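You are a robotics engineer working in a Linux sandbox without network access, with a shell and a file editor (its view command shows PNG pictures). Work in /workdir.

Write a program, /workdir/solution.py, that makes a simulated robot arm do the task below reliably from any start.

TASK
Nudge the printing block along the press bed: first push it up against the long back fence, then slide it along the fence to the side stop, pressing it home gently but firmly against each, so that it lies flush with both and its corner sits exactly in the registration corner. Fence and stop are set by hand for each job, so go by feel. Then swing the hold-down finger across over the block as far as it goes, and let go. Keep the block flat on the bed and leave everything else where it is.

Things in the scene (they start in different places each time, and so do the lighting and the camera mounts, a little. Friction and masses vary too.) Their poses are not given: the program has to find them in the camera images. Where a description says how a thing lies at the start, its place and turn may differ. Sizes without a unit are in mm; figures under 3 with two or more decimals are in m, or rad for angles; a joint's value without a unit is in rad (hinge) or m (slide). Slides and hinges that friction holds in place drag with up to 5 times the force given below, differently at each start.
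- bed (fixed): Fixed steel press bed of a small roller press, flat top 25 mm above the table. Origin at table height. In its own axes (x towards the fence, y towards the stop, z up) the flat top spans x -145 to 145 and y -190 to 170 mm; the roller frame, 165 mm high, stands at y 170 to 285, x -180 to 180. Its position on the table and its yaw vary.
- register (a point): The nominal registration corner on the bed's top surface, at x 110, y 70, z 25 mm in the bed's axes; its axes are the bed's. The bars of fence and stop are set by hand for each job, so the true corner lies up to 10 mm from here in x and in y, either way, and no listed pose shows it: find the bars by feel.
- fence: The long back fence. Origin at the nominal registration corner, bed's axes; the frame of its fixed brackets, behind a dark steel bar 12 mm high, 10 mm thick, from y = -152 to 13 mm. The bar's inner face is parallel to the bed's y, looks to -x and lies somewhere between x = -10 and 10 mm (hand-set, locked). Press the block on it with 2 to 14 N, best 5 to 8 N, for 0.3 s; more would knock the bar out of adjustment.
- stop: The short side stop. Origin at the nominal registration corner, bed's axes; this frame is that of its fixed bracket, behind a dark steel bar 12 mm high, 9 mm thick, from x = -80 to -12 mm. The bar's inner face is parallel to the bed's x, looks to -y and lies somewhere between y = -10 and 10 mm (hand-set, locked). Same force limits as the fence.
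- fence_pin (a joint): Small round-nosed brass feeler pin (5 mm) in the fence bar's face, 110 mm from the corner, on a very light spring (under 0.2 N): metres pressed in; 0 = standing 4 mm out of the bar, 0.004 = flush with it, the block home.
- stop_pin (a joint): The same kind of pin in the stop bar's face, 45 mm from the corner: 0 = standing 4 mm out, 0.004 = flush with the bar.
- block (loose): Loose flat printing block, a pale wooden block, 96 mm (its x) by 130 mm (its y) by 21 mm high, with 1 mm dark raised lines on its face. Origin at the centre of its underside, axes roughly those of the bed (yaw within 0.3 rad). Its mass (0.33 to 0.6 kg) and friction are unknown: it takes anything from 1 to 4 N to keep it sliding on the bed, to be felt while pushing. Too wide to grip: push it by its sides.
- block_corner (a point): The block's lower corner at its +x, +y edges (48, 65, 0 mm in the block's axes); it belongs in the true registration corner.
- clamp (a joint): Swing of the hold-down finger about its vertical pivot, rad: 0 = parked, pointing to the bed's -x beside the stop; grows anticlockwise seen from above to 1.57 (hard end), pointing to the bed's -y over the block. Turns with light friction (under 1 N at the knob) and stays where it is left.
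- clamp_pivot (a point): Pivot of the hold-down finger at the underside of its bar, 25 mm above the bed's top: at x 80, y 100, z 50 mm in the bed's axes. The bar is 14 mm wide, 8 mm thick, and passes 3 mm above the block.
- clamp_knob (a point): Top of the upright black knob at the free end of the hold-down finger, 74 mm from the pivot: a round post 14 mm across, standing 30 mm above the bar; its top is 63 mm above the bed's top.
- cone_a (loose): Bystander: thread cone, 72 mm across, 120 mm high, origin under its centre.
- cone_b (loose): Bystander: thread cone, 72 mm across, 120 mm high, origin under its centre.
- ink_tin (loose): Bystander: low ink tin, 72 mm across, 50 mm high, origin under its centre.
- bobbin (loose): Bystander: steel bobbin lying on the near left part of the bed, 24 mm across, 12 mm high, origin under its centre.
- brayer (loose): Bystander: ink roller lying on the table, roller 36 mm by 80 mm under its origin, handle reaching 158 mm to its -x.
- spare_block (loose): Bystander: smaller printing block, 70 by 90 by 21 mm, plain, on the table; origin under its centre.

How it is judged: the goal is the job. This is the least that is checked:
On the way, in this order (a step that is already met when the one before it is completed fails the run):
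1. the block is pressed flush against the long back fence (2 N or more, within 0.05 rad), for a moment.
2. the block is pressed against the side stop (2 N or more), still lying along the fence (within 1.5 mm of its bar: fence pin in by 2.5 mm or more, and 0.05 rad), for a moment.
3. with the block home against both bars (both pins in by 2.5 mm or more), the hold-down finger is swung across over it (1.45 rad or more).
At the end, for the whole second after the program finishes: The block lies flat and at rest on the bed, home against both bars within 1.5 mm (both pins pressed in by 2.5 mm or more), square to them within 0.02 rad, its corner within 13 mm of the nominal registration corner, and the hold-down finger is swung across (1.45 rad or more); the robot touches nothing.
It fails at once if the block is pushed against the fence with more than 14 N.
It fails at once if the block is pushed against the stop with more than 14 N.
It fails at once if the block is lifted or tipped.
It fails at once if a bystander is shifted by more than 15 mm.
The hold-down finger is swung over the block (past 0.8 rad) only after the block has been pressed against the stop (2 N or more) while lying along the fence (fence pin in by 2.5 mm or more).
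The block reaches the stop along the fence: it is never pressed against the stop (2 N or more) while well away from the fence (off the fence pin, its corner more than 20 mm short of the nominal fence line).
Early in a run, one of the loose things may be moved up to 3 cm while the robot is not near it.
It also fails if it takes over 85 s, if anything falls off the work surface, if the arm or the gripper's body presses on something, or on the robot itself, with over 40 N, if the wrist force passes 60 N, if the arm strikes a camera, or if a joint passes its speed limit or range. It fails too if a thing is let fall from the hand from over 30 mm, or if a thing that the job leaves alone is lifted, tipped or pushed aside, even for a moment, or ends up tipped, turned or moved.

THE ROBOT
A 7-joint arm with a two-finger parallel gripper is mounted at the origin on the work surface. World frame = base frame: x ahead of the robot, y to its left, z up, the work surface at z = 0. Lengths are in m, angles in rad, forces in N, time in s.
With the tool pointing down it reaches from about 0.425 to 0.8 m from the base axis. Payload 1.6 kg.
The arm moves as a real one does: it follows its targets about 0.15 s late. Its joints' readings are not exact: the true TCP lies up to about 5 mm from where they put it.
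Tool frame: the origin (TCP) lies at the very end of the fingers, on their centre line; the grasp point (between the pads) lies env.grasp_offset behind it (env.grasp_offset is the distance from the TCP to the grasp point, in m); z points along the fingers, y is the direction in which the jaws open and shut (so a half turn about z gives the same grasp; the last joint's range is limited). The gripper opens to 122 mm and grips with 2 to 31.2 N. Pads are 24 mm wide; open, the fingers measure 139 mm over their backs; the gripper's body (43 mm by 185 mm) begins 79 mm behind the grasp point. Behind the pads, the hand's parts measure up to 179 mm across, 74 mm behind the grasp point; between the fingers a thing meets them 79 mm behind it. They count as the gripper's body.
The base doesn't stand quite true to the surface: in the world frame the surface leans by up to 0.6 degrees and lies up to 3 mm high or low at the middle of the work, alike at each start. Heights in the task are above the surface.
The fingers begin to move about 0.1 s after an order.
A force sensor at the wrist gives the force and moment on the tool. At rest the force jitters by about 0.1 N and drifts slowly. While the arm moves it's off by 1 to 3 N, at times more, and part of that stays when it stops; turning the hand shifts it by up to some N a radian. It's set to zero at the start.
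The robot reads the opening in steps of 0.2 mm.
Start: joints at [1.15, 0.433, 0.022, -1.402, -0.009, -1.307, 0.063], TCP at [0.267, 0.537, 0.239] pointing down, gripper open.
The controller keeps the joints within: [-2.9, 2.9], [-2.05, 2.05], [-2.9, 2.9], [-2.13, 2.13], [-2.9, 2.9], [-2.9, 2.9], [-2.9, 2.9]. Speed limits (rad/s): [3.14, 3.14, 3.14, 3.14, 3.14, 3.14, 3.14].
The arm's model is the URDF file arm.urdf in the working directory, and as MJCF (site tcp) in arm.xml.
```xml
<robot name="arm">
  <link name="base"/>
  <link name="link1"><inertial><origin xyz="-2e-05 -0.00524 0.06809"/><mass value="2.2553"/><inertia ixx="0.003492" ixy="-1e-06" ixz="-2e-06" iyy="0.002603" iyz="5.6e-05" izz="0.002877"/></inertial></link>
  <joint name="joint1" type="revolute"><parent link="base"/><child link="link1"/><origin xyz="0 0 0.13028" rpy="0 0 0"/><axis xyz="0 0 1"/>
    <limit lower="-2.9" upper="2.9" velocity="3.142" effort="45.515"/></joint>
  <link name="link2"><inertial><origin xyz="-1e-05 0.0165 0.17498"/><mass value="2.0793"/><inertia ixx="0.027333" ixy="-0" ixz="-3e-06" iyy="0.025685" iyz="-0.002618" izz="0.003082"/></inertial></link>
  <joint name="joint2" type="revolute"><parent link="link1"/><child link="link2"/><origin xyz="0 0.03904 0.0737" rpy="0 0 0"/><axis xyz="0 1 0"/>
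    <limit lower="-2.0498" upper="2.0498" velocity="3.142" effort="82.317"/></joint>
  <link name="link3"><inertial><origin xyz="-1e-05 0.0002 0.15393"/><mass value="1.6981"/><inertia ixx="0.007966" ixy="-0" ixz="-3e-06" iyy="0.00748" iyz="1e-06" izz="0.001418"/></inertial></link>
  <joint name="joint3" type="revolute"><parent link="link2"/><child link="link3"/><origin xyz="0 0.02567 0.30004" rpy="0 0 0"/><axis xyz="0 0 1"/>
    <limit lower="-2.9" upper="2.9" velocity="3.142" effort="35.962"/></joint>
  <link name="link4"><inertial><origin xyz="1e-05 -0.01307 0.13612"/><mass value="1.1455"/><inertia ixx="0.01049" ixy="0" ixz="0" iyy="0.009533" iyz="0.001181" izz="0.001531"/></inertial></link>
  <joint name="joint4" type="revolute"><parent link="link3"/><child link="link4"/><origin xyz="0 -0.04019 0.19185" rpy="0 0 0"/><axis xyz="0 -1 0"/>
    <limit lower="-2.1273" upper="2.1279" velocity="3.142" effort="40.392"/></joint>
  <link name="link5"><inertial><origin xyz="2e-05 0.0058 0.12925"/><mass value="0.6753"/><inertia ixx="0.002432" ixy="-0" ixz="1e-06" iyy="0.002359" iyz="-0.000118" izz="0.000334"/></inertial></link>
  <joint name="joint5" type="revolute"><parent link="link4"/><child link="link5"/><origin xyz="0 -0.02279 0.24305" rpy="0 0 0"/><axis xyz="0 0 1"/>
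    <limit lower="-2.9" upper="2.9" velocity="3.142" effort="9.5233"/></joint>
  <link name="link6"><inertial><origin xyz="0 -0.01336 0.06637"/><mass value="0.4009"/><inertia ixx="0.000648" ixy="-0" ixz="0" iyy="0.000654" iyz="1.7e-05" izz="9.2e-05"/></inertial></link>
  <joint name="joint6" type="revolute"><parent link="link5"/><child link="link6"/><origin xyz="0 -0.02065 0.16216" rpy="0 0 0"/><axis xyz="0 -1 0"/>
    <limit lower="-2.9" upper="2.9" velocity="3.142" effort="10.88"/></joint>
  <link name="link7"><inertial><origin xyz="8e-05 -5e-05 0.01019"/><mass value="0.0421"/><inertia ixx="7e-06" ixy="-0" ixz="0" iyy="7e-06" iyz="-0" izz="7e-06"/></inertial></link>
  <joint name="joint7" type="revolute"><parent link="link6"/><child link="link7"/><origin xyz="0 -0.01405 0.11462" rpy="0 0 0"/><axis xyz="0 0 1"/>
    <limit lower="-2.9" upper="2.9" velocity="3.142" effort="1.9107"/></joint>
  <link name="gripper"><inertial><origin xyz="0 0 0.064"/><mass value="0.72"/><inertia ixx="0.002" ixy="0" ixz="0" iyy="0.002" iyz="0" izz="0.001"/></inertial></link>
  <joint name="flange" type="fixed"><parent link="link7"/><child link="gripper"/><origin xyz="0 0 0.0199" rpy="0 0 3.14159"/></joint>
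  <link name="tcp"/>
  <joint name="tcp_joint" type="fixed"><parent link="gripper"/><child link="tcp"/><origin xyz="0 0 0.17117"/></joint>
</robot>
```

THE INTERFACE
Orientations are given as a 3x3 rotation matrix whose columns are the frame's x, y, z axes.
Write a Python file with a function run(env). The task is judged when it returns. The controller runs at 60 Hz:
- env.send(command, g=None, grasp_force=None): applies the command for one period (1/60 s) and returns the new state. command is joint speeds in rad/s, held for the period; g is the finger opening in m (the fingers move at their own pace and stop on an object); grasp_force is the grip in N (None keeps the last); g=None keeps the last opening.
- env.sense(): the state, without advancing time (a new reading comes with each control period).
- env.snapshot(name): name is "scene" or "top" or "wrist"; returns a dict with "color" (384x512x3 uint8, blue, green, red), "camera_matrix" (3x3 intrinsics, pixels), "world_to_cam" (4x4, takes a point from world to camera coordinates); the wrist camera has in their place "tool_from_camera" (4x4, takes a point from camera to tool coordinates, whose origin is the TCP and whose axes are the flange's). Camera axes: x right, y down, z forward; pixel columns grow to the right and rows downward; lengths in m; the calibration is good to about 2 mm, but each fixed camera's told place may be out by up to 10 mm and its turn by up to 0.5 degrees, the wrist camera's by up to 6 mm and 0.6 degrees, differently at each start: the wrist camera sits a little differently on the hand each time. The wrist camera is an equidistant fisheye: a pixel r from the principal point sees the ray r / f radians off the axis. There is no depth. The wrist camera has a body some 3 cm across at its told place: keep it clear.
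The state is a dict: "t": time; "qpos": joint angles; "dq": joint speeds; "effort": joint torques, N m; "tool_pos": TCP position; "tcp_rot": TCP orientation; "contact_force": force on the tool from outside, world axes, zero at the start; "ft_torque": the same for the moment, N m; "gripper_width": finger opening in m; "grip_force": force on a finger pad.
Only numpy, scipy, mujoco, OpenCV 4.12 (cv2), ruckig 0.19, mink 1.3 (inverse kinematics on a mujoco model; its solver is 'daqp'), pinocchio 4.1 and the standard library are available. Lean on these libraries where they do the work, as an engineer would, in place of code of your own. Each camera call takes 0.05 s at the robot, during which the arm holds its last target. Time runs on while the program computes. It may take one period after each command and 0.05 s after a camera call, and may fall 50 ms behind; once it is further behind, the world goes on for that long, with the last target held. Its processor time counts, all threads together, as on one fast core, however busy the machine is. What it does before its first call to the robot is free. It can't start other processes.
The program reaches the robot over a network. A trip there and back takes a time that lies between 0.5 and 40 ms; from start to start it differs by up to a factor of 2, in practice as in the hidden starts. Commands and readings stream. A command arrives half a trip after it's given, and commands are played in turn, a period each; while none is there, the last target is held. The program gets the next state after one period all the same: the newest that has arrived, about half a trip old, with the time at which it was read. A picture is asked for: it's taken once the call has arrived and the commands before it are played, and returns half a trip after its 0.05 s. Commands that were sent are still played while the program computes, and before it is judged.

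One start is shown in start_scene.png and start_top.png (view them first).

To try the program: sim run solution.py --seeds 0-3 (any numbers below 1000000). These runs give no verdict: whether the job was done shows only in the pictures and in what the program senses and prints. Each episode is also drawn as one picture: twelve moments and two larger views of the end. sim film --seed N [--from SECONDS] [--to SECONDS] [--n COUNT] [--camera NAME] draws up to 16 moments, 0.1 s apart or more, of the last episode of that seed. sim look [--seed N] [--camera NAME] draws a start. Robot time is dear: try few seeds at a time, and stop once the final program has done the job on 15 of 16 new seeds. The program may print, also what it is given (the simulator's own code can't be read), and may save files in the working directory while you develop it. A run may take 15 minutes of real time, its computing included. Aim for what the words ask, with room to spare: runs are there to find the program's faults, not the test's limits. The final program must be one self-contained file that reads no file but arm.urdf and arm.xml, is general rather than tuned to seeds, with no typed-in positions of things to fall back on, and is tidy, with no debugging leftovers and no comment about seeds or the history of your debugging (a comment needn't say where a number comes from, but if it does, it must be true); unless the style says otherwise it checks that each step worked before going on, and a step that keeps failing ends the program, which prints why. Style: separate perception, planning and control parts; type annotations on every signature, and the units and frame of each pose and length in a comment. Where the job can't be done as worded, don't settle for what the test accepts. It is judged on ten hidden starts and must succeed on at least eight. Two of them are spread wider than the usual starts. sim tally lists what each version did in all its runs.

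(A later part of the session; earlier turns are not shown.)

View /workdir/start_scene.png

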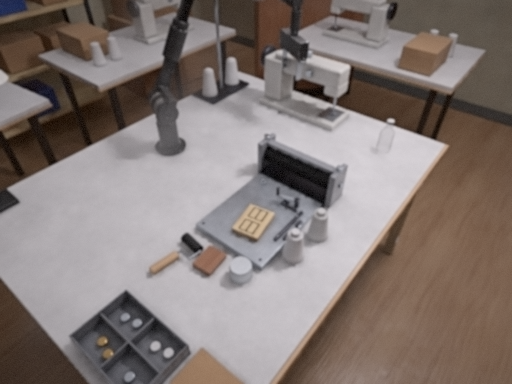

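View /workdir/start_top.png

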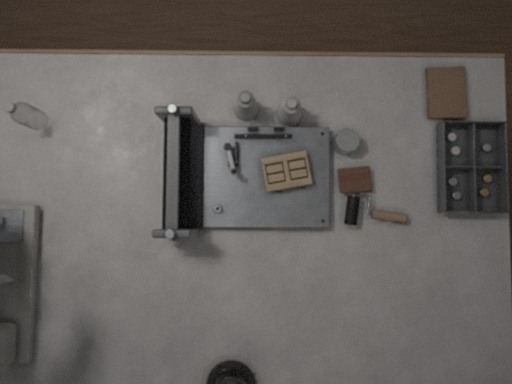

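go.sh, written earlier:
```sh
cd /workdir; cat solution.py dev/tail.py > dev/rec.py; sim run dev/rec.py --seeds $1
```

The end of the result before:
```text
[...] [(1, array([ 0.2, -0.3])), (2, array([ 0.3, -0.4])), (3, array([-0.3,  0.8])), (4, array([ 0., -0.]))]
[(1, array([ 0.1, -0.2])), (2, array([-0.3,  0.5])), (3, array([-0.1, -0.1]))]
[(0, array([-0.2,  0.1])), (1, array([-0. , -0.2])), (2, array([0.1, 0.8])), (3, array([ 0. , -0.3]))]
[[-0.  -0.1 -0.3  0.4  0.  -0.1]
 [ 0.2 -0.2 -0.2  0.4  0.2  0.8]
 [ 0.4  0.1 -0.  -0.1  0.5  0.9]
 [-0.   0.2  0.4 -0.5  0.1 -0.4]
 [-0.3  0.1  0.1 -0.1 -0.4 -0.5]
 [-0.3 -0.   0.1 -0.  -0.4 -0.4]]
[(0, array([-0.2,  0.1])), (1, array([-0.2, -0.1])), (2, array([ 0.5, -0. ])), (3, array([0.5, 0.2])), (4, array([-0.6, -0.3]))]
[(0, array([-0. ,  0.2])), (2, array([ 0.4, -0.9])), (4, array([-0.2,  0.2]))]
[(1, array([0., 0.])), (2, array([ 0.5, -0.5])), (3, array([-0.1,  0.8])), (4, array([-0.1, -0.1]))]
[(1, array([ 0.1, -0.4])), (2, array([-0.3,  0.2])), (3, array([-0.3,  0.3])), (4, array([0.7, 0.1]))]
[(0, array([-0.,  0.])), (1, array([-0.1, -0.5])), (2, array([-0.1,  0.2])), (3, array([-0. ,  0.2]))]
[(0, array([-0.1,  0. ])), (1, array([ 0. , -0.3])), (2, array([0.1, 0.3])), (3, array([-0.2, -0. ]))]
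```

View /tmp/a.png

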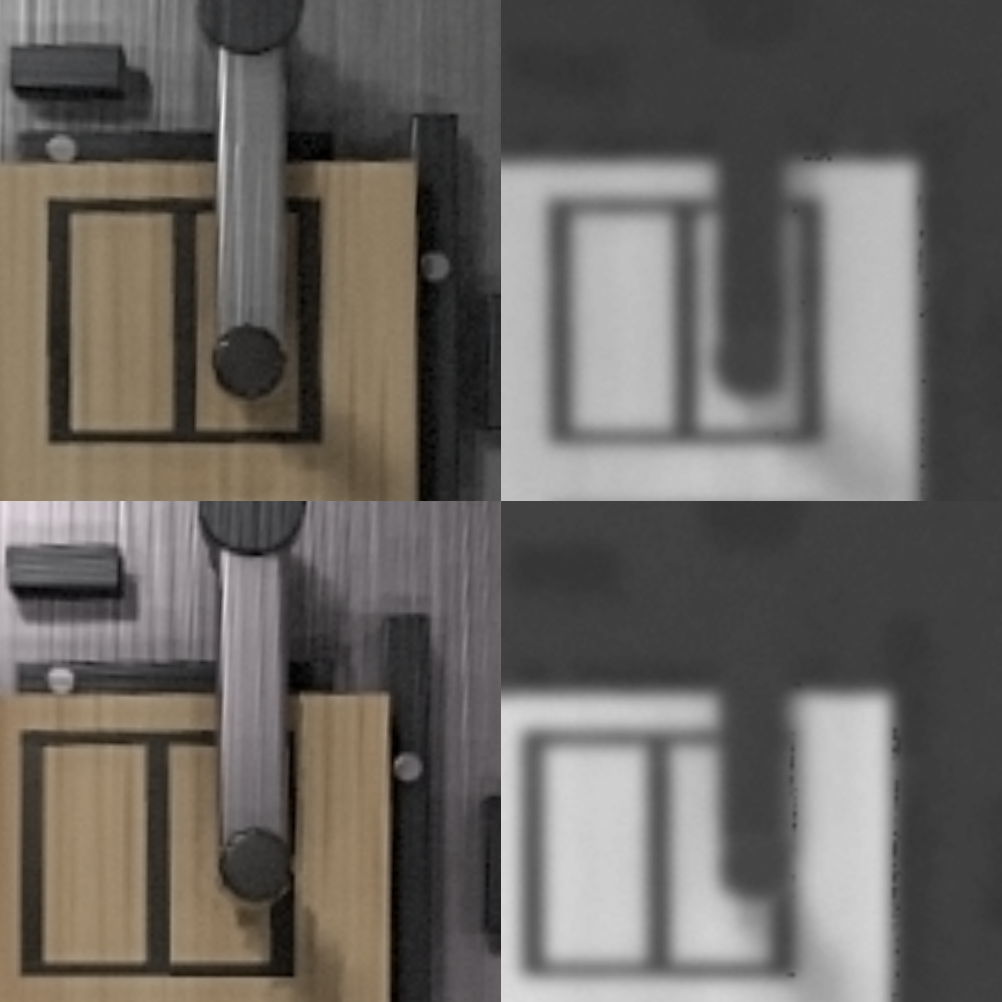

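```bash
cd /workdir; PYTHONPATH=dev python - <<'EOF'
from ed import Ed
e=Ed();rep=e.rep
e.between('def correlate','def search_block','''def correlate(image: Array, template: Array, mask: Array | None = None) -> Array:
    """Normalised correlation with the template centred on each pixel; 0 near the border."""
    score = cv2.matchTemplate(image, template.astype(np.float32), cv2.TM_CCOEFF_NORMED, mask=mask)
    score[~(np.abs(score) <= 1.0)] = 0.0  # undefined where the image is uniform
    return np.pad(score, template.shape[0] // 2)


''')
rep('''    return correlate(camera.sample(grey, grid), disc)
''','''    face = (distance < screw.radius + screw.surround).astype(np.uint8)
    return correlate(camera.sample(grey, grid), disc, face)
''')
rep("screw.radius + 0.002, pitch)","screw.radius + screw.surround, pitch)")
rep("window + screw.radius + 0.002, 0.00025)","window + screw.radius + screw.surround, 0.00025)")
rep("    shade: int  #","    surround: float  # m, width of the plain ring around it\n    shade: int  #")
rep("BED_SCREWS = (Screw((-0.126, -0.172, 0.0), 0.005, -1), Screw((0.126, -0.172, 0.0), 0.005, -1))","""BED_SCREWS = (
    Screw((-0.126, -0.172, 0.0), 0.005, 0.003, -1),
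    Screw((0.126, -0.172, 0.0), 0.005, 0.003, -1),
)""")
rep("0.003, 1, ","0.003, 0.0012, 1, ",3)
e.between("def measure_swing","# ======",'''def measure_swing(color: Array, camera: Camera) -> float:
    """Swing (rad) at which the knob's round top stands over the block; 0 if it is not there."""
    grey, wood = brightness(color), woodiness(color)
    swings = np.arange(0.9, CLAMP_END + 0.15, 0.005)
    knobs = np.array([knob_place(swing) for swing in swings])
    spokes = heading(np.linspace(0, 2 * np.pi, 48, endpoint=False)).T

    def ring(image: Array, radius: float) -> Array:
        flat = knobs[:, None] + radius * spokes
        return camera.sample(image, np.dstack([flat, np.full(flat.shape[:2], KNOB_TOP)]))

    rim = np.abs(ring(grey, KNOB_RADIUS + 0.001) - ring(grey, KNOB_RADIUS - 0.001))
    hides_wood = ring(wood, KNOB_RADIUS / 2).max(axis=1) < WOOD_CONTRAST
    scores = np.sqrt(rim).mean(axis=1) * hides_wood
    return float(swings[scores.argmax()]) if scores.any() else 0.0


''')
rep("CLAMP_BAR_TOP = 0.033\nCLAMP_HALF_WIDTH = 0.007  # of the bar, and radius of the knob\n","KNOB_RADIUS = 0.007\n")
rep("CLAMP_HALF_WIDTH","KNOB_RADIUS")
rep("KNOB_HEIGHT = 0.044","KNOB_HEIGHT = 0.046")
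rep("BAR_FORCE = 6.0","BAR_FORCE = 6.5")
e.save()
EOF
cd dev; sed -i 's/sv.corner) for a in(0,1)\])\*1e3)/sv.corner) for a in(0,1)])*1e3,sv.corner*1e3,[(S.BED_SCREWS+S.BAR_SCREWS).index(s) for s,_ in sv._sightings[-1]],round(S.measure_swing(v.color,c),3),round(sv._estimate[5],4))/' replay.py; time python replay.py 55647 21588
```

```text
55647 0 [ 14.1 -36.7] 0.136 [61.8 48.7] [114.6  69.8] [0, 1, 2, 3, 4] 1.035 -0.2791
55647 1 [ 13.9 -36.8] 0.136 [61.9 49. ] [114.6  70.1] [0, 1, 2, 3, 4] 0.94 -0.2791
55647 2 [ 66.5 -42.7] -0.001 [ 0.4 47.9] [114.8  70.1] [1, 2, 3, 4] 1.005 -0.2798
55647 3 [66.5  4.6] -0.0 [0.4 0.7] [114.9  70.3] [1, 2, 3, 4] 0.0 -0.2853
55647 4 [66.6  4.6] -0.001 [0.4 0.9] [114.9  70.4] [0, 1, 2, 3, 4] 1.57 -0.287
21588 0 [-10.3 -59.5] -0.275 [90.4 73.7] [108.7  63.7] [0, 1, 2, 3, 4] 1.01 -0.1272
21588 1 [-10.1 -59.4] -0.274 [90.3 73.4] [108.7  63.6] [0, 2, 4] 0.935 -0.1259
21588 2 [ 61.  -44.9] -0.0 [ 0.2 43.6] [109.2  63.7] [1, 2, 3, 4] 1.21 -0.1241
21588 3 [61.  -1.9] -0.0 [0.4 0.8] [109.4  63.8] [1, 2, 3, 4] 0.0 -0.1278
21588 4 [60.8 -2. ] -0.001 [0.7 0.9] [109.4  63.8] [0, 1, 2, 3, 4] 1.575 -0.1299
21588 5 [61.  -1.9] -0.002 [0.5 0.9] [109.4  63.8] [0, 1, 2, 3, 4] 1.58 -0.1304

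real	0m6.744s
user	0m7.948s
sys	0m0.315s
```

```bash
cd /workdir; PYTHONPATH=dev python - <<'EOF'
from ed import Ed
e=Ed();rep=e.rep
rep("0.0745, 0.014","0.075, 0.014")
rep("OVERVIEW_HEIGHT = 0.21  # m","OVERVIEW_HEIGHT = 0.27  # m, world frame")
rep("TRAVEL_HEIGHT = 0.26  # m, world frame: clear of the roller frame\nOVERVIEW_HEIGHT = 0.27  # m, world frame\n","OVERVIEW_HEIGHT = 0.27  # m, world frame: clear of the roller frame\nOVERVIEW_YAWS = (1.57, 1.1, 2.0)  # rad, world frame: tried in turn, as the fingers may hide a screw\n")
rep("LOOK_HEIGHT = 0.15","LOOK_HEIGHT = 0.16")
rep("CAREFUL = (0.06, 0.3)","CAREFUL = (0.04, 0.3)")
rep("from dataclasses import dataclass\n","from dataclasses import dataclass\nfrom itertools import cycle\n")
rep(", TypeVar","");rep('T = TypeVar("T")\n',"")
rep("CLAMP_REACH, 0.03, 0.004)","CLAMP_REACH, 0.025, 0.005)")
e.between("FLUSH_GAP =","def run(env",'''FLUSH_GAP = 0.0014  # m, widest gap in a picture that passes for contact with a bar
TRIES = 3
LAST_RETRY = 68.0  # s, after which another try would overrun the time allowed


class Job:
    """The steps of the job, each checked by a fresh look."""

    def __init__(self, env: Any) -> None:
        self._env = env
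        self._arm = Arm(env)
        self._overview_yaws = cycle(OVERVIEW_YAWS)
        self._bed_touched = False
        self._survey: Survey
        self._block: BlockPose

    def run(self) -> None:
        """Do the steps in order."""
        self._attempt("finding the press", self._find_press, None)
        self._attempt("pressing the block on the fence", self._press_on_fence, self._look_at_bed)
        self._attempt("sliding the block to the stop", self._slide_to_stop, self._look_at_bed)
        self._attempt("swinging the hold-down finger", self._swing_clamp, None)
        self._check_home()

    def _attempt(self, name: str, step: Callable[[], None], prepare: Callable[[], None] | None) -> None:
        """Run a step; after a failure withdraw, `prepare` and try again."""
        for tried in range(TRIES):
            try:
                if tried and prepare:
                    prepare()
                return step()
            except StepFailed as failure:
                print(f"{self._arm.time:.1f} s: {name}: {failure}")
                self._withdraw()
            if self._arm.time > LAST_RETRY:
                raise StepFailed(f"no time left for {name} again")
        raise StepFailed(f"{name} failed {TRIES} times")

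    def _withdraw(self) -> None:
        """Get the fingers clear of whatever they are pushing, if they are down."""
        arm = self._arm
        if arm.target[Z] >= KNOB_TOP:
            return
        if arm.opening == CRADLE_OPENING:
            let_go(arm, heading(np.pi / 2 - 0.2), 0.030)
        else:
            let_go(arm, heading(arm.target[YAW]), 0.0)

    def _look(self, target: Array, yaw: float) -> tuple[WristView, Camera]:
        """Take a picture from over `target` (m, bed frame) and update the bed, the bars and the block."""
        self._arm.opening = 0.0
        self._arm.move(look_pose(target, yaw, LOOK_HEIGHT))
        view = self._arm.picture()
        camera = self._survey.add_view(view)
        self._arm.set_work_frame(self._survey.world_from_bed)
        self._block = locate_block(view.color, camera)
        return view, camera

    def _look_at_bed(self) -> None:
        """Look at the block together with both bars."""
        self._look(np.array([NOMINAL_CORNER[X] - BLOCK_HALF[X], self._block.centre[Y]]), 0.0)

    def _margin(self, axis: int) -> float:
        """How far (m) a bar may be from where it is expected."""
        return 0.003 if self._survey.has_seen_bar(axis) else 0.003 + BAR_PLAY

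    def _find_press(self) -> None:
        """Top camera for the block, then wrist views a quarter turn apart to cancel the mounting error."""
        arm = self._arm
        arm.set_work_frame(np.eye(4))
        if arm.time > 0.0 and arm.opening == 0.0:
            arm.move(self._parked)
            arm.wait(0.3)
        block = locate_block_from_above(self._env.snapshot("top"))
        arm.opening = 0.0
        arm.move(self._parked)
        arm.move(look_pose(block + [0.0, 0.02, 0.0], next(self._overview_yaws), OVERVIEW_HEIGHT))
        view = arm.picture()
        self._survey = Survey(search_bed(view, block))
        self._block = locate_block(view.color, self._survey.add_view(view))
        arm.synchronise()
        arm.set_work_frame(self._survey.world_from_bed)
        self._look_at_bed()

    def _press_on_fence(self) -> None:
        """Square the block with both fingers and press it on the fence."""
        arm = self._arm
        start = fence_push_start(self._survey.world_from_bed, self._block)
        arm.opening = FENCE_OPENING
        arm.move(at_height(start, HOVER_HEIGHT))
        if not self._bed_touched:
            arm.move(shifted(start, np.array([0.0, 0.0, 0.003])), CAREFUL, LIGHT_TOUCH)
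            touch = touch_bed(arm)
            arm.move(at_height(arm.target, arm.position[Z] + PUSH_HEIGHT), CAREFUL)
            self._survey.add_touch(touch)
            arm.set_work_frame(self._survey.world_from_bed)
            self._bed_touched = True
        arm.move(start, CAREFUL, 2 * LIGHT_TOUCH)
        arm.zero_force()
        side = np.array([self._survey.corner[X] - 2 * BLOCK_HALF[X], start[Y]])
        force = press_home(arm, X, fence_push_pose(side, start[LEAN])[X], self._margin(X), None)
        self._withdraw()
        self._look(side + [BLOCK_HALF[X] + 0.02, 0.02], CRADLE_YAW)
        gap = self._block.gap(X, self._survey.corner)
        print(f"{arm.time:.1f} s: fence pressed with {force:.1f} N, gap {1e3 * gap:.1f} mm")
        if gap > self._margin(X):
            raise StepFailed("the block is not flush with the fence")

    def _slide_to_stop(self) -> None:
        """Hold the block to the fence with one finger and drive it to the stop with the other."""
        arm, corner = self._arm, self._survey.corner
        start = shifted(cradle_pose(self._block.point(*-BLOCK_HALF)), np.full(2, -STAND_OFF))
        home = cradle_pose(corner - 2 * BLOCK_HALF)
        arm.opening = CRADLE_OPENING
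        arm.move(at_height(start, HOVER_HEIGHT))
        arm.move(start, CAREFUL, LIGHT_TOUCH)
        arm.zero_force()
        lean_on_block(arm, start[X] + STAND_OFF)
        force = press_home(arm, Y, home[Y], self._margin(Y), GUIDE_FORCE)
        print(f"{arm.time:.1f} s: stop pressed with {force:.1f} N")
        self._withdraw()
        self._look(corner - [0.03, 0.04], CRADLE_YAW)
        self._check_home()

    def _check_home(self) -> None:
        """Fail unless the last look showed the block on both bars."""
        gaps = [self._block.gap(axis, self._survey.corner) for axis in (X, Y)]
        print(f"{self._arm.time:.1f} s: gaps to fence and stop {1e3 * gaps[X]:.1f} and "
              f"{1e3 * gaps[Y]:.1f} mm, skew {self._block.yaw:.3f} rad")
        if any(gaps[axis] > FLUSH_GAP and self._survey.has_seen_bar(axis) for axis in (X, Y)):
            raise StepFailed("the block is not home")

    def _swing_clamp(self) -> None:
        """Come down behind the parked knob and push it round to its hard end."""
        arm = self._arm
        start = -STAND_OFF / CLAMP_REACH
        arm.opening = 0.0
        arm.move(at_height(knob_push_pose(start), LOOK_HEIGHT))
        arm.move(at_height(knob_push_pose(start), KNOB_TOP + 0.010))
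        arm.move(knob_push_pose(start), CAREFUL, LIGHT_TOUCH)
        arm.zero_force()
        swing_to_end(arm, start)
        self._withdraw()
        view, camera = self._look(knob_place(CLAMP_END), 0.0)
        swing = measure_swing(view.color, camera)
        print(f"{arm.time:.1f} s: hold-down finger at {swing:.2f} rad")
        if swing < CLAMP_END - 0.06:
            raise StepFailed("the hold-down finger is not across")


''')
# keep the top-camera search as a step of its own, so that the arm never hides the block from it
rep('''        if arm.time > 0.0 and arm.opening == 0.0:
            arm.move(self._parked)
            arm.wait(0.3)
        block = locate_block_from_above(self._env.snapshot("top"))
        arm.opening = 0.0
        arm.move(self._parked)
''','''        arm.opening = 0.0
        arm.move(at_height(arm.target, OVERVIEW_HEIGHT))
''')
rep('''    def _find_press(self) -> None:
        """Top camera for the block, then wrist views a quarter turn apart to cancel the mounting error."""
        arm = self._arm
''','''    def _find_block(self) -> None:
        """Find the block with the top camera, before the arm comes over it."""
        self._rough_block = locate_block_from_above(self._env.snapshot("top"))

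    def _find_press(self) -> None:
        """Take two wrist views a quarter turn apart, which cancels the camera's mounting error."""
        arm, block = self._arm, self._rough_block
''')
rep("        self._survey: Survey\n","        self._rough_block: Array  # m, world frame\n        self._survey: Survey\n")
rep('''        self._attempt("finding the press"''','''        self._attempt("finding the block", self._find_block, None)
        self._attempt("finding the press"''')
rep("height: float = LOOK_HEIGHT","height: float")
rep("JOINT_SPEED = 2.4","LIGHT_TOUCH = 6.0  # N, ends a move that should meet nothing\nJOINT_SPEED = 2.4")
rep('''start: float) -> float:
    """Push the knob round from swing `start` until its hard end is felt. Returns the swing there (rad)."""''','''start: float) -> None:
    """Push the knob round from the swing `start` (rad) until its hard end is felt."""''')
rep("            return swing\n","            return\n")
e.save()
EOF
sed -i 's/def look(s, p):/def look(s, *p):/; s/_al(s, p)/_al(s, *p)/' dev/tail.py
sh dev/go.sh 1-4
```

```text
seed 1: ran (59.94 s, 1.26 s of it while the program computed)
  peaks (forces smoothed over 0.04 s; joint_speed as a share of its limit): {'wrist_N': 9.07, 'joint_speed': 0.58}
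  printed:
      look 6.2 5 [530.1 -17.   26.4  -3.   -0.5 280.8   4.2  -1.3   0.5   2.8   2.6   0.1 115.8  71. ] [ -2.6 -57.7] -0.056
      look 25.2 4 [530.2 -17.   28.2  -4.7  -1.3 278.2   4.2  -1.   -1.4   2.2   2.3   2.6 116.   71.1] [ 67.8 -53.9] -0.001
    25.2 s: fence pressed with 5.9 N, gap 0.2 mm
    40.0 s: stop pressed with 5.9 N
      look 43.1 3 [530.7 -16.7  28.2  -4.9  -2.9 271.2   4.3  -0.6  -1.4   3.2   0.7   8.9 116.1  71.1] [67.8  6.3] 0.0
    43.1 s: gaps to fence and stop 0.3 and -0.2 mm, skew 0.000 rad
      look 58.3 5 [530.8 -17.   28.3  -4.5  -2.7 269.    5.3  -0.5  -1.3   2.7  -1.7  10.6 116.1  71.4] [67.9  6.2] -0.001
    58.3 s: hold-down finger at 1.58 rad
    58.3 s: gaps to fence and stop 0.3 and 0.3 mm, skew -0.001 rad
    done
    log 89940
seed 2: ran (58.81 s, 1.28 s of it while the program computed)
  peaks (forces smoothed over 0.04 s; joint_speed as a share of its limit): {'wrist_N': 9.27, 'joint_speed': 0.57}
  printed:
      look 6.4 5 [ 555.    36.9   25.5   -1.5   -3.  -242.1    0.3   -3.3   -0.5    1.    -4.    -1.   117.2   71.3] [  6.6 -44.7] -0.267
      look 24.8 4 [ 555.    36.9   28.2   -4.2   -3.4 -244.     0.4   -2.6   -3.3    0.7   -4.9    0.5  117.3   71.3] [ 69.1 -30.1] -0.001
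    24.8 s: fence pressed with 6.0 N, gap 0.3 mm
    39.2 s: stop pressed with 5.9 N
      look 42.2 4 [ 555.1   36.8   28.2   -6.1   -4.7 -246.6    1.    -2.4   -3.5    1.    -6.7    2.1  117.5   71.9] [69.3  6.5] 0.0
    42.2 s: gaps to fence and stop 0.2 and 0.4 mm, skew 0.000 rad
      look 57.2 5 [ 555.1   36.6   28.2   -6.3   -4.8 -247.6    1.5   -2.5   -3.6    0.3   -8.     3.1  117.6   72.3] [69.3  6.6] -0.002
    57.2 s: hold-down finger at 1.59 rad
    57.2 s: gaps to fence and stop 0.4 and 0.7 mm, skew -0.002 rad
    done
    log 12585
seed 3: ran (60.08 s, 1.26 s of it while the program computed)
  peaks (forces smoothed over 0.04 s; joint_speed as a share of its limit): {'wrist_N': 9.56, 'joint_speed': 0.58}
  printed:
      look 6.7 5 [ 569.6 -121.7   27.9   -3.     2.3   57.     1.1    1.     2.2    1.6    1.6    0.4  119.1   63. ] [ -9.6 -57.6] -0.203
      look 26.1 4 [ 570.  -121.7   28.5   -5.2    1.4   52.4    0.9    1.     1.4    1.4    1.     4.4  119.2   63. ] [ 70.8 -46.4] 0.0
    26.1 s: fence pressed with 5.9 N, gap 0.4 mm
    40.2 s: stop pressed with 6.0 N
      look 43.3 4 [ 570.2 -121.6   28.6   -5.4    0.7   48.6    1.     1.1    1.4    1.5   -0.2    7.6  119.3   63.2] [70.9 -2. ] 0.001
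    43.3 s: gaps to fence and stop 0.4 and 0.3 mm, skew 0.001 rad
      look 58.4 5 [ 570.1 -121.8   28.6   -5.4    0.7   47.5    1.4    1.3    1.3    1.5   -1.3    8.6  119.4   63.4] [70.8 -2.1] 0.001
    58.4 s: hold-down finger at 1.57 rad
    58.4 s: gaps to fence and stop 0.6 and 0.5 mm, skew 0.001 rad
    done
    log 30334
seed 4: ran (58.05 s, 1.23 s of it while the program computed)
  peaks (forces smoothed over 0.04 s; joint_speed as a share of its limit): {'wrist_N': 9.78, 'joint_speed': 0.58}
  printed:
      look 6.7 5 [ 557.9  -67.6   22.9   -1.3   -1.2 -237.8    1.7    1.8   -0.9    0.4   -0.4   -0.3  111.9   64.2] [  7.4 -59.7] -0.198
      look 24.1 4 [ 558.   -67.7   28.4   -2.7   -1.2 -240.5    1.5    3.    -6.3   -0.3   -0.7    2.4  112.1   64.2] [ 63.9 -48.2] -0.002
    24.1 s: fence pressed with 5.9 N, gap 0.3 mm
    38.4 s: stop pressed with 6.0 N
      look 41.4 3 [ 558.7  -67.7   28.5   -1.7   -2.2 -249.2    1.7    3.2   -6.1    0.2   -2.6   10.4  112.1   64.1] [63.8 -0.2] -0.0
    41.4 s: gaps to fence and stop 0.4 and -0.6 mm, skew -0.000 rad
      look 56.4 5 [ 558.7  -67.9   28.6   -0.8   -2.3 -251.1    2.3    3.5   -6.     0.4   -4.6   12.   112.2   64.4] [64.  -0.6] -0.002
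    56.4 s: hold-down finger at 1.58 rad
    56.4 s: gaps to fence and stop 0.4 and 0.2 mm, skew -0.002 rad
    done
    log 60857
seed 1 drawn, picture: /workdir/pics/film_8_1.png
seed 2 drawn, picture: /workdir/pics/film_8_2.png
seed 3 drawn, picture: /workdir/pics/film_8_3.png
seed 4 drawn, picture: /workdir/pics/film_8_4.png
4 run
```

```bash
cd /workdir/dev; cat > cal.py <<'EOF'
from replay import *
from scipy.optimize import least_squares
import glob
ALL=S.BED_SCREWS+S.BAR_SCREWS;SV=[]
for f in sorted(glob.glob('log_*.pkl')):
    key=f[4:-4];B,V=views(key);sv=S.Survey(S.search_bed(V[0],B));row=[]
    for i,v in enumerate(V[:5]):
        c=sv.add_view(v);sc=[]
        for s in ALL:
            g=S.plane_grid(s.position(sv.corner),.003+s.radius+s.surround,.00025);sc.append(S.screw_scores(S.brightness(v.color),c,g,s).max())
        row.append(' '.join(f'{x*100:2.0f}' for x in sc))
    print(key,' | '.join(row));SV.append(sv)
n=[len(s._estimate) for s in SV];o=np.r_[0,np.cumsum(n)]
def res(x):
    d=x[-10:];D=np.array([[-d[0],0,d[1]],[d[0],0,d[1]],[d[2],d[3],d[4]],[-d[2],d[5],d[4]],[d[6],0,d[7]]]);r=[d[:8]/.001,d[8:]/.01]
    for k,sv in enumerate(SV):
        p=x[o[k]:o[k+1]];r.append((p-sv._prior)/sv._spread)
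        for i,f in enumerate(sv._sightings):
            c=sv._camera(i,p);P=np.array([s.position(p[12:14])+D[ALL.index(s)] for s,_ in f])
            r.append((c.project(P)-[q for _,q in f]).ravel()/.3)
    return np.concatenate(r)
x0=np.r_[np.concatenate([s._estimate for s in SV]),np.zeros(10)]
r=least_squares(res,x0,x_scale=.001,loss='soft_l1',max_nfev=12);np.set_printoptions(precision=2)
print(np.sum(res(x0)**2),np.sum(r.fun**2),len(r.fun),r.x[-10:]*1e3)
for k in range(len(SV)):print(r.x[o[k]+5:o[k]+12]*1e3, r.x[o[k]+14:o[k+1]].reshape(-1,6)[:,5]*1e3)
EOF
python cal.py; python show.py 89940 7 58
```

View /tmp/p.png

View /workdir/pics/film_8_1.png

```text
12585 98 99 94 96 91 | 98 99 96 95 93 | 39 98 96 89 93 | 26 98 92 93 70 | 98 98 91 90 81
21588 97 97 92 96 96 | 96 69 91 69 96 | 13 98 94 90 95 | 28 98 89 87 86 | 98 98 89 91 80
30334 97 98 95 95 57 | 97 98 94 95 95 | 38 99 96 96 94 | 21 97 95 94 87 | 98 97 95 88 85
55647 97 98 95 96 96 | 98 97 86 96 97 | 22 98 90 89 98 | 30 98 89 97 80 | 97 97 92 96 79
60857 98 99 96 94 95 | 98 98 95 91 93 | 36 98 96 93 94 | 31 98 94 95 59 | 97 98 92 92 75
89940 98 98 92 96 98 | 98 98 90 95 89 | 29 97 94 90 96 | 34 98 90 97 46 | 97 97 87 97 77
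180.14940801734414 156.30184553483446 540 [-0.93  1.1  -0.   -1.18  0.19 -0.65 -0.21 -0.88 -0.    0.  ]
[-248.34    0.92   -3.52   -0.12   -0.25   -6.72    4.72] [ 0.12  0.4   0.35 -0.78 -0.13]
[-130.18    0.12    5.63    0.71    1.57   -2.84    4.22] [-0.51  0.59  0.6  -0.2  -0.31]
[46.33  0.81  1.16  2.61  2.16  0.19 10.98] [ 0.41  0.15 -0.08 -0.22 -0.11]
[-289.36   -1.33   -2.29    1.05    1.79    3.93   11.96] [ 0.01  0.23  0.67 -0.6  -0.15]
[-254.47    1.62    2.3    -0.15    1.78   -3.43   16.18] [ 0.02  0.32  0.29 -0.36 -0.13]
[267.3    4.59  -0.96   1.03   3.36  -0.2   13.25] [ 0.07  0.38  0.31 -0.66 -0.04]
[(7.0, 'move'), (8.3, 'zero_force'), (8.7, 'touch_bed'), (10.0, 'move'), (10.6, 'zero_force'), (11.0, 'press_home'), (22.1, 'let_go'), (23.0, 'move'), (24.6, 'picture'), (25.4, 'move'), (27.4, 'zero_force'), (27.8, 'lean_on_block'), (30.5, 'press_home'), (40.0, 'let_go'), (41.0, 'move'), (42.5, 'picture'), (43.3, 'move'), (46.9, 'zero_force'), (47.3, 'swing_to_end'), (55.4, 'let_go'), (56.4, 'move'), (57.7, 'picture')]
```

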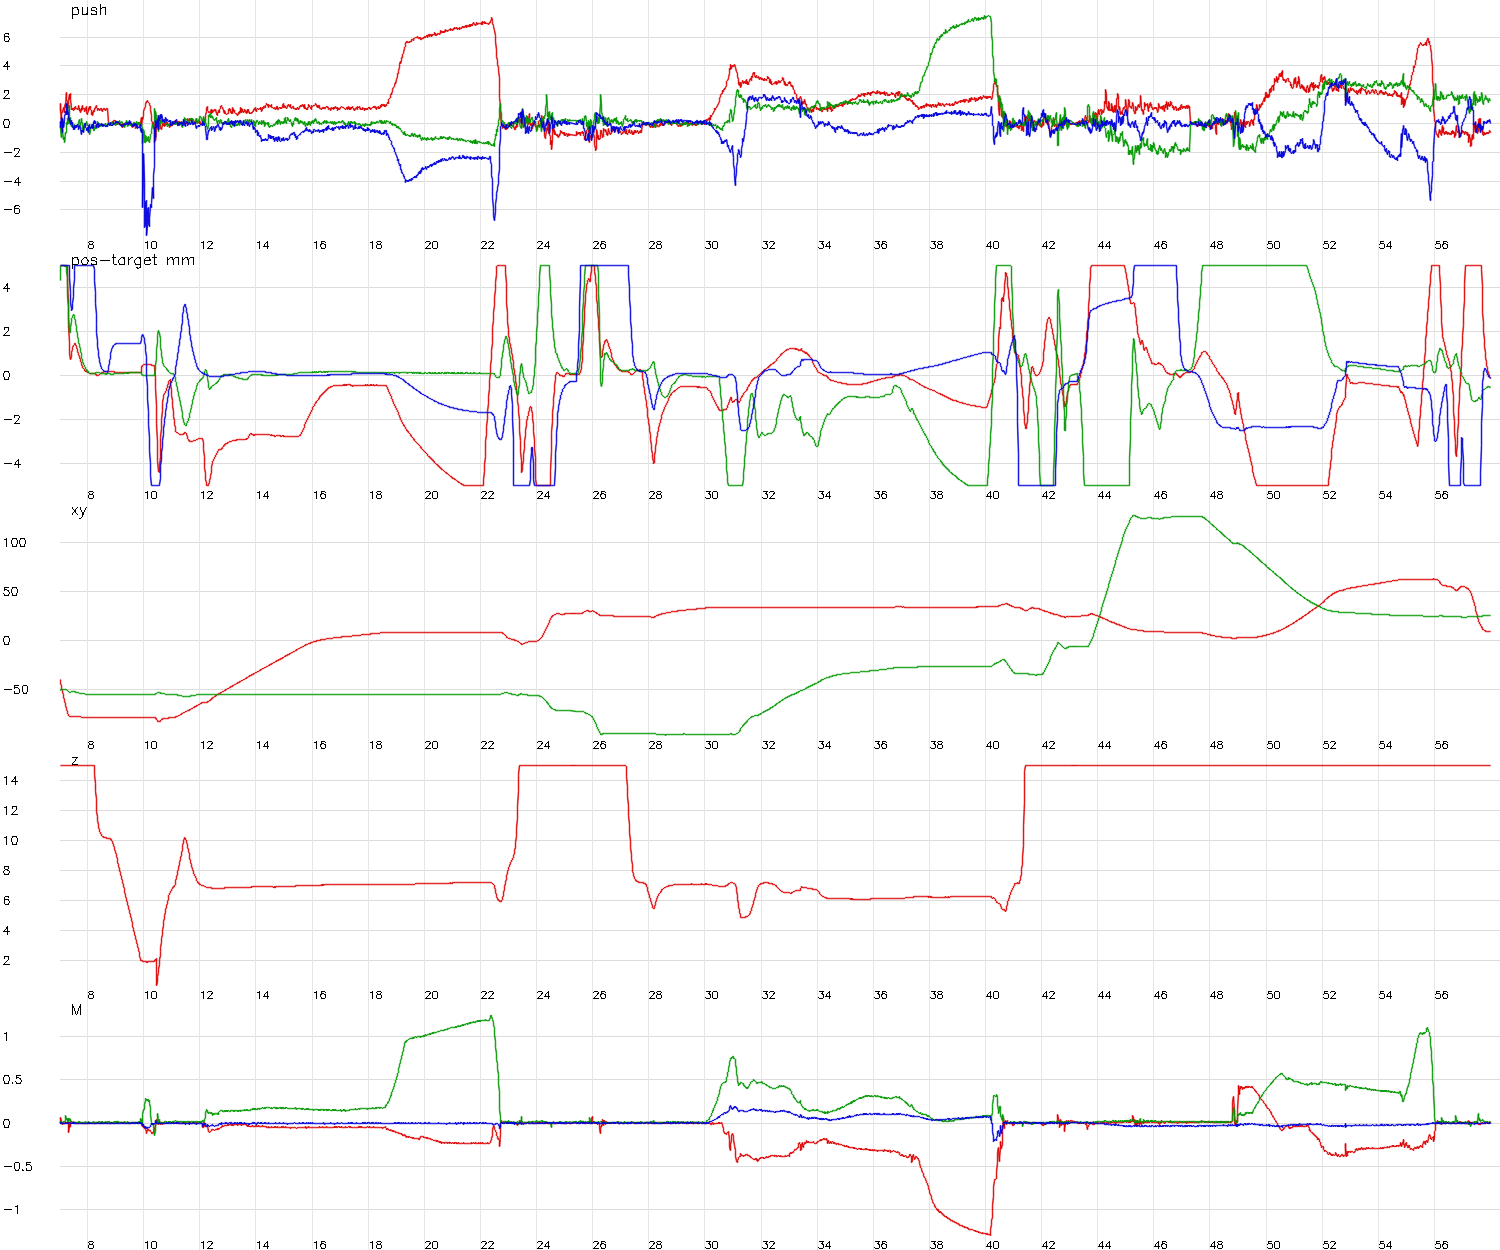

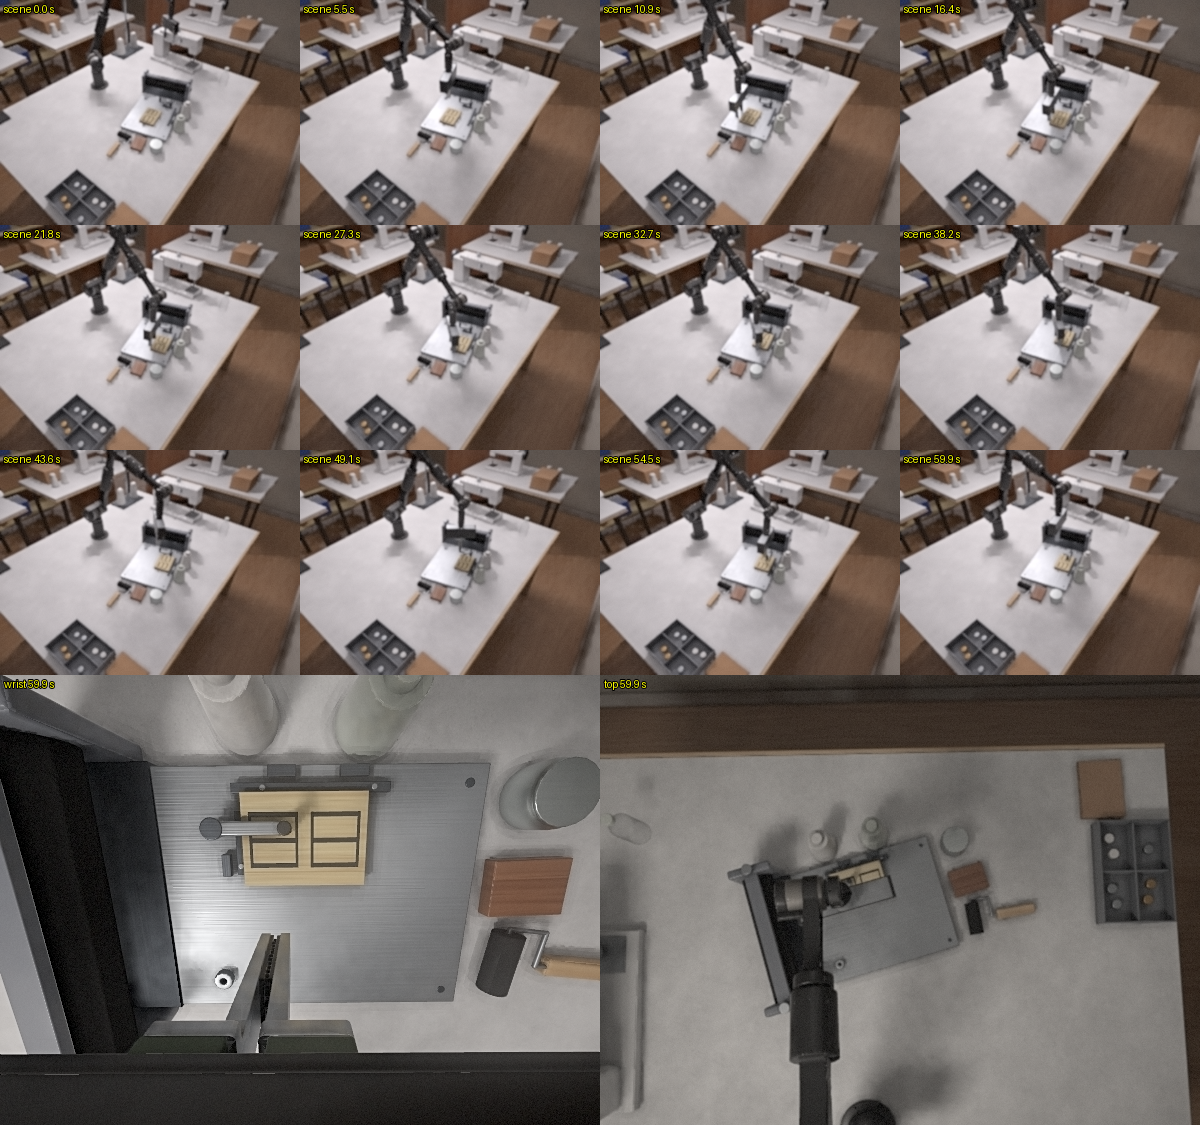

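```bash
cd /workdir; PYTHONPATH=dev python - <<'EOF'
from ed import Ed
e=Ed();rep=e.rep
rep("(-0.126, -0.172, 0.0)","(-0.125, -0.170, 0.001)");rep("(0.126, -0.172, 0.0)","(0.125, -0.170, 0.001)")
rep("0.0495, 0.014","0.050, 0.014");rep("-0.066, 0.014","-0.065, 0.014")
rep("BLOCK_HALF = np","BED_REAR_EDGE = -0.190  # y; other things may stand just beyond it\nBLOCK_HALF = np")
rep("RUN_UP = 0.014  # m, before the first push, in which the joints take up their play\n",
"""RUN_UP = (0.014, 0.025)  # m, free travel before pushing along x and y, in which the joints take up their play
GUIDE_GAP = 0.0045  # m, between the guiding finger and the block as the run-up to the slide begins
""")
rep("skew + RUN_UP,","skew + RUN_UP[X],")
rep("def cradle_pose",'''def fence_push_end(start: Pose, corner: Array) -> Pose:
    """Where the push should meet the fence: with the block's middle on the bar and well short of the stop."""
    lane = np.clip(start[Y], corner[Y] - 2 * BLOCK_HALF[Y], corner[Y] - BLOCK_HALF[Y] - 0.030)
    return fence_push_pose(np.array([corner[X] - 2 * BLOCK_HALF[X], lane]), start[LEAN])


def cradle_pose''')
rep("def knob_push_pose",'''def slide_start(block: BlockPose) -> Pose:
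    """The cradle drawn back from the block for a run-up, as far as the fingers stay over the bed."""
    rear_corner = block.point(*-BLOCK_HALF)
    room = rear_corner[Y] - BED_REAR_EDGE - 2 * PAD_HALF_WIDTH
    return cradle_pose(rear_corner - [GUIDE_GAP, np.clip(room, STAND_OFF, RUN_UP[Y])])


def knob_push_pose''')
e.between("PUSH_SPEED =","def touch_bed",'''PUSH_SPEED = 0.016  # m/s
CREEP_SPEED = 0.004  # m/s, onto a bar
VEER = 0.35  # greatest ratio of sideways to forward speed while both fingers push one side
FORCE_GAIN = 0.0014  # m/s for each N of force error
RISE_GAIN, SINK_GAIN = 0.0002, 0.002  # the same, vertically
FLOAT_RANGE = (-0.003, 0.0015)  # m, how far the fingers may sink and rise to stop dragging the block
DOWN_FORCE = 0.5  # N, keeps the block flat
BAR_FORCE = 6.5  # N, on a bar, over and above the sliding friction
BAR_DWELL = 0.5  # s
GUIDE_FORCE = 1.4  # N, keeps the sliding block on the fence
SEATING_FORCE = 5.5  # N, brings a block that has nowhere to slide back to the fence
END_FORCE = 3.0  # N, on the hold-down's hard end, over and above its drag


''')
e.between("def press_home","def let_go",'''def float_speed(push: Array, rise: float) -> float:
    """Vertical speed (m/s) that keeps the fingers' friction from lifting the block or pinning it down.

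    `push` (N, bed frame) is the fingers' force and `rise` (m) how far they have floated already.
    """
    speed = -RISE_GAIN * (push[Z] + DOWN_FORCE) - SINK_GAIN * max(push[Z] - 0.2, 0.0)
    return float(np.clip(speed, *(4.0 * (np.array(FLOAT_RANGE) - rise))))


def press_home(arm: Arm, axis: int, home: Pose, margin: float, guide_force: float = 0.0) -> float:
    """Push the block along a bed axis until it is felt to bear on a bar, and dwell there.

    The bar should be met within `margin` (m) of the pose `home` (bed frame). Across the push the
    tool keeps up `guide_force` (N), if there is one, and otherwise steers for `home`.
    Returns the force put on the bar (N).
    """
    across = Y if axis == X else X
    drags: deque[float] = deque([2.0], maxlen=60)  # N, felt while the block slid
    dwell, deadline, guided = 0.0, arm.time + 20.0, not guide_force
    while dwell < BAR_DWELL:
        push, to_go = arm.push(), home[:2] - arm.position[:2]
        if to_go[axis] < -margin - 0.006 or arm.time > deadline:
            raise StepFailed("the block did not come to bear on the bar")
        if guide_force and to_go[across] < -BAR_PLAY:
            raise StepFailed("the fence was not felt beside the block")
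        if to_go[axis] > margin and push[axis] > 0.6:
            drags.append(push[axis])
        drag = min(float(np.median(drags)), 4.0 + GUIDE_FORCE / 2)
        shortfall = drag + BAR_FORCE - push[axis]
        free = home[axis] - margin - arm.target[axis]
        speed = approach_speed(free, PUSH_SPEED, CREEP_SPEED)
        guided = guided or push[across] > 0.6 * guide_force

        velocity = np.zeros(3)
        if guided or free > 0:
            velocity[axis] = speed * min(1.0, FORCE_GAIN * shortfall / CREEP_SPEED)
        if guide_force:
            velocity[across] = np.clip(FORCE_GAIN * (guide_force - push[across]), -CREEP_SPEED, CREEP_SPEED)
        elif free > STAND_OFF:
            velocity[across] = np.clip(2.0 * (home[across] - arm.target[across]), -VEER * speed, VEER * speed)
        velocity[Z] = float_speed(push, arm.target[Z] - home[Z])
        arm.glide(velocity)
        dwell = dwell + DT if abs(shortfall) < 0.8 else 0.0
    return float(arm.push(12)[axis] - drag)


''')
e.between("        side = np.array([self._survey.corner","        gap = self._block.gap(X",'''        end = fence_push_end(start, self._survey.corner)
        force = press_home(arm, X, end, self._margin(X))
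        self._withdraw()
        self._look(np.array([self._survey.corner[X] - 0.03, end[Y] + 0.02]), CRADLE_YAW)
''')
e.between("        start = shifted(cradle_pose","        print(f\"{arm.time:.1f} s: stop",'''        start = slide_start(self._block)
        beside = shifted(start, np.array([GUIDE_GAP - STAND_OFF, 0.0]))
        guide_force = GUIDE_FORCE if self._block.gap(Y, corner) > BAR_PLAY else SEATING_FORCE
        arm.opening = CRADLE_OPENING
        arm.move(at_height(beside, HOVER_HEIGHT))
        arm.move(beside, CAREFUL, LIGHT_TOUCH)
        arm.move(start, CAREFUL, LIGHT_TOUCH)
        arm.zero_force()
        force = press_home(arm, Y, cradle_pose(corner - 2 * BLOCK_HALF), self._margin(Y), guide_force)
''')
rep("corner - [0.03, 0.04]","corner - [0.035, 0.02]")
rep("PUSH_HEIGHT = 0.007","PUSH_HEIGHT = 0.009")
e.save()
EOF
cat > dev/lift.py <<'EOF'
import sys,pickle,numpy as np
def report(log):
    out=[];seg=[]
    for i,l in enumerate(log):
        if l['tag'] in('press_home','lean_on_block','let_go'): seg.append(l)
        elif seg:
            if seg[0]['tag']!='let_go':
                F=np.array([s['push'] for s in seg]);k=np.ones(5)/5;F=np.stack([np.convolve(F[:,j],k,'same') for j in range(3)],1);z=np.array([s['pos'][2] for s in seg])*1e3
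                lift=m=0
                for j in range(1,len(z)):
                    lift=max(0,lift+z[j]-z[j-1]) if F[j,2]>1.2 else 0;m=max(m,lift)
                out.append(f'[maxF {F[:,0].max():.1f} {F[:,1].max():.1f} up {F[:,2].max():.1f} for {(F[:,2]>1.2).sum()/60:.1f}s lift<={m:.1f} zmin {z.min():.1f}]')
            seg=[]
    return ' '.join(out)
if __name__=='__main__':
    for k in sys.argv[1:]: print(k,report(pickle.load(open(f'/workdir/dev/log_{k}.pkl','rb'))[0]))
EOF
cd dev; python lift.py 55647 21588 89940 12585 30334 60857; python replay.py 55647 21588 89940 12585 30334 60857 | grep -E "^[0-9]+ [234]"
```

```text
55647 [maxF 7.0 0.2 up 0.4 for 0.0s lift<=0.0 zmin 6.7] [maxF 4.2 7.7 up 1.6 for 0.4s lift<=0.7 zmin 4.6]
21588 [maxF 6.9 1.5 up 0.1 for 0.0s lift<=0.0 zmin 8.0] [maxF 4.7 7.9 up 1.7 for 0.8s lift<=0.5 zmin 5.1]
89940 [maxF 7.2 0.9 up 0.2 for 0.0s lift<=0.0 zmin 5.9] [maxF 4.0 7.5 up 1.9 for 1.9s lift<=2.3 zmin 4.8]
12585 [maxF 7.4 1.4 up 0.3 for 0.0s lift<=0.0 zmin 5.7] [maxF 4.3 8.0 up 1.9 for 0.8s lift<=0.2 zmin 3.7]
30334 [maxF 7.0 0.6 up 0.3 for 0.0s lift<=0.0 zmin 5.3] [maxF 4.1 7.6 up 2.2 for 1.7s lift<=2.9 zmin 4.1]
60857 [maxF 7.6 0.4 up 0.2 for 0.0s lift<=0.0 zmin 5.7] [maxF 5.0 7.7 up 1.1 for 0.0s lift<=0.0 zmin 5.2]
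55647 2 [ 66.2 -41.8] -0.001 [ 0.2 46.9] [114.3  70. ] [1, 2, 3, 4] 1.015 -0.279
55647 3 [66.2  5.3] -0.0 [ 0.2 -0. ] [114.4  70.3] [1, 2, 3, 4] 0.0 -0.2847
55647 4 [66.4  5.4] -0.001 [0.1 0. ] [114.4  70.3] [0, 1, 2, 3, 4] 1.57 -0.2863
21588 2 [ 60.8 -44. ] -0.001 [-0.1 42.7] [108.7  63.7] [1, 2, 3, 4] 1.015 -0.1232
21588 3 [60.7 -1.2] -0.001 [0.2 0.1] [108.9  63.9] [1, 2, 3, 4] 0.0 -0.1269
21588 4 [60.6 -1.2] -0.001 [0.4 0.1] [108.9  63.8] [0, 1, 2, 3, 4] 1.58 -0.129
89940 2 [ 67.5 -53. ] -0.002 [ 0.1 59.5] [115.4  71.5] [1, 2, 3, 4] 1.16 0.2787
89940 3 [67.3  7. ] -0.001 [ 0.1 -0.6] [115.4  71.4] [1, 2, 3] 0.0 0.2709
89940 4 [67.7  7. ] -0.001 [-0.1 -0.2] [115.5  71.8] [0, 1, 2, 3, 4] 1.575 0.2694
12585 2 [ 68.9 -29.2] -0.002 [-0. 36.] [116.8  71.7] [1, 2, 3, 4] 0.985 -0.2427
12585 3 [69.   7.2] -0.0 [-0.1  0. ] [116.9  72.2] [1, 2, 3, 4] 0.0 -0.2456
12585 4 [69.   7.4] -0.001 [0.  0.2] [116.9  72.5] [0, 1, 2, 3, 4] 1.565 -0.2467
30334 2 [ 70.5 -45.3] -0.0 [ 0.2 43.9] [118.7  63.6] [1, 2, 3, 4] 0.95 0.0535
30334 3 [70.6 -1.3] 0.0 [0.2 0.1] [118.8  63.8] [1, 2, 3, 4] 0.0 0.0494
30334 4 [70.6 -1.2] -0.0 [0.2 0.1] [118.8  63.9] [0, 1, 2, 3, 4] 1.565 0.0485
60857 2 [ 63.6 -47.1] -0.003 [ 0.3 46.9] [111.7  64.6] [1, 2, 3, 4] 1.01 -0.2395
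60857 3 [63.7  0.5] -0.001 [ 0.1 -0.9] [111.7  64.6] [1, 2, 3] 0.0 -0.2478
60857 4 [63.8  0.3] -0.002 [ 0.1 -0.4] [111.8  64.9] [0, 1, 2, 3, 4] 1.575 -0.2503
```

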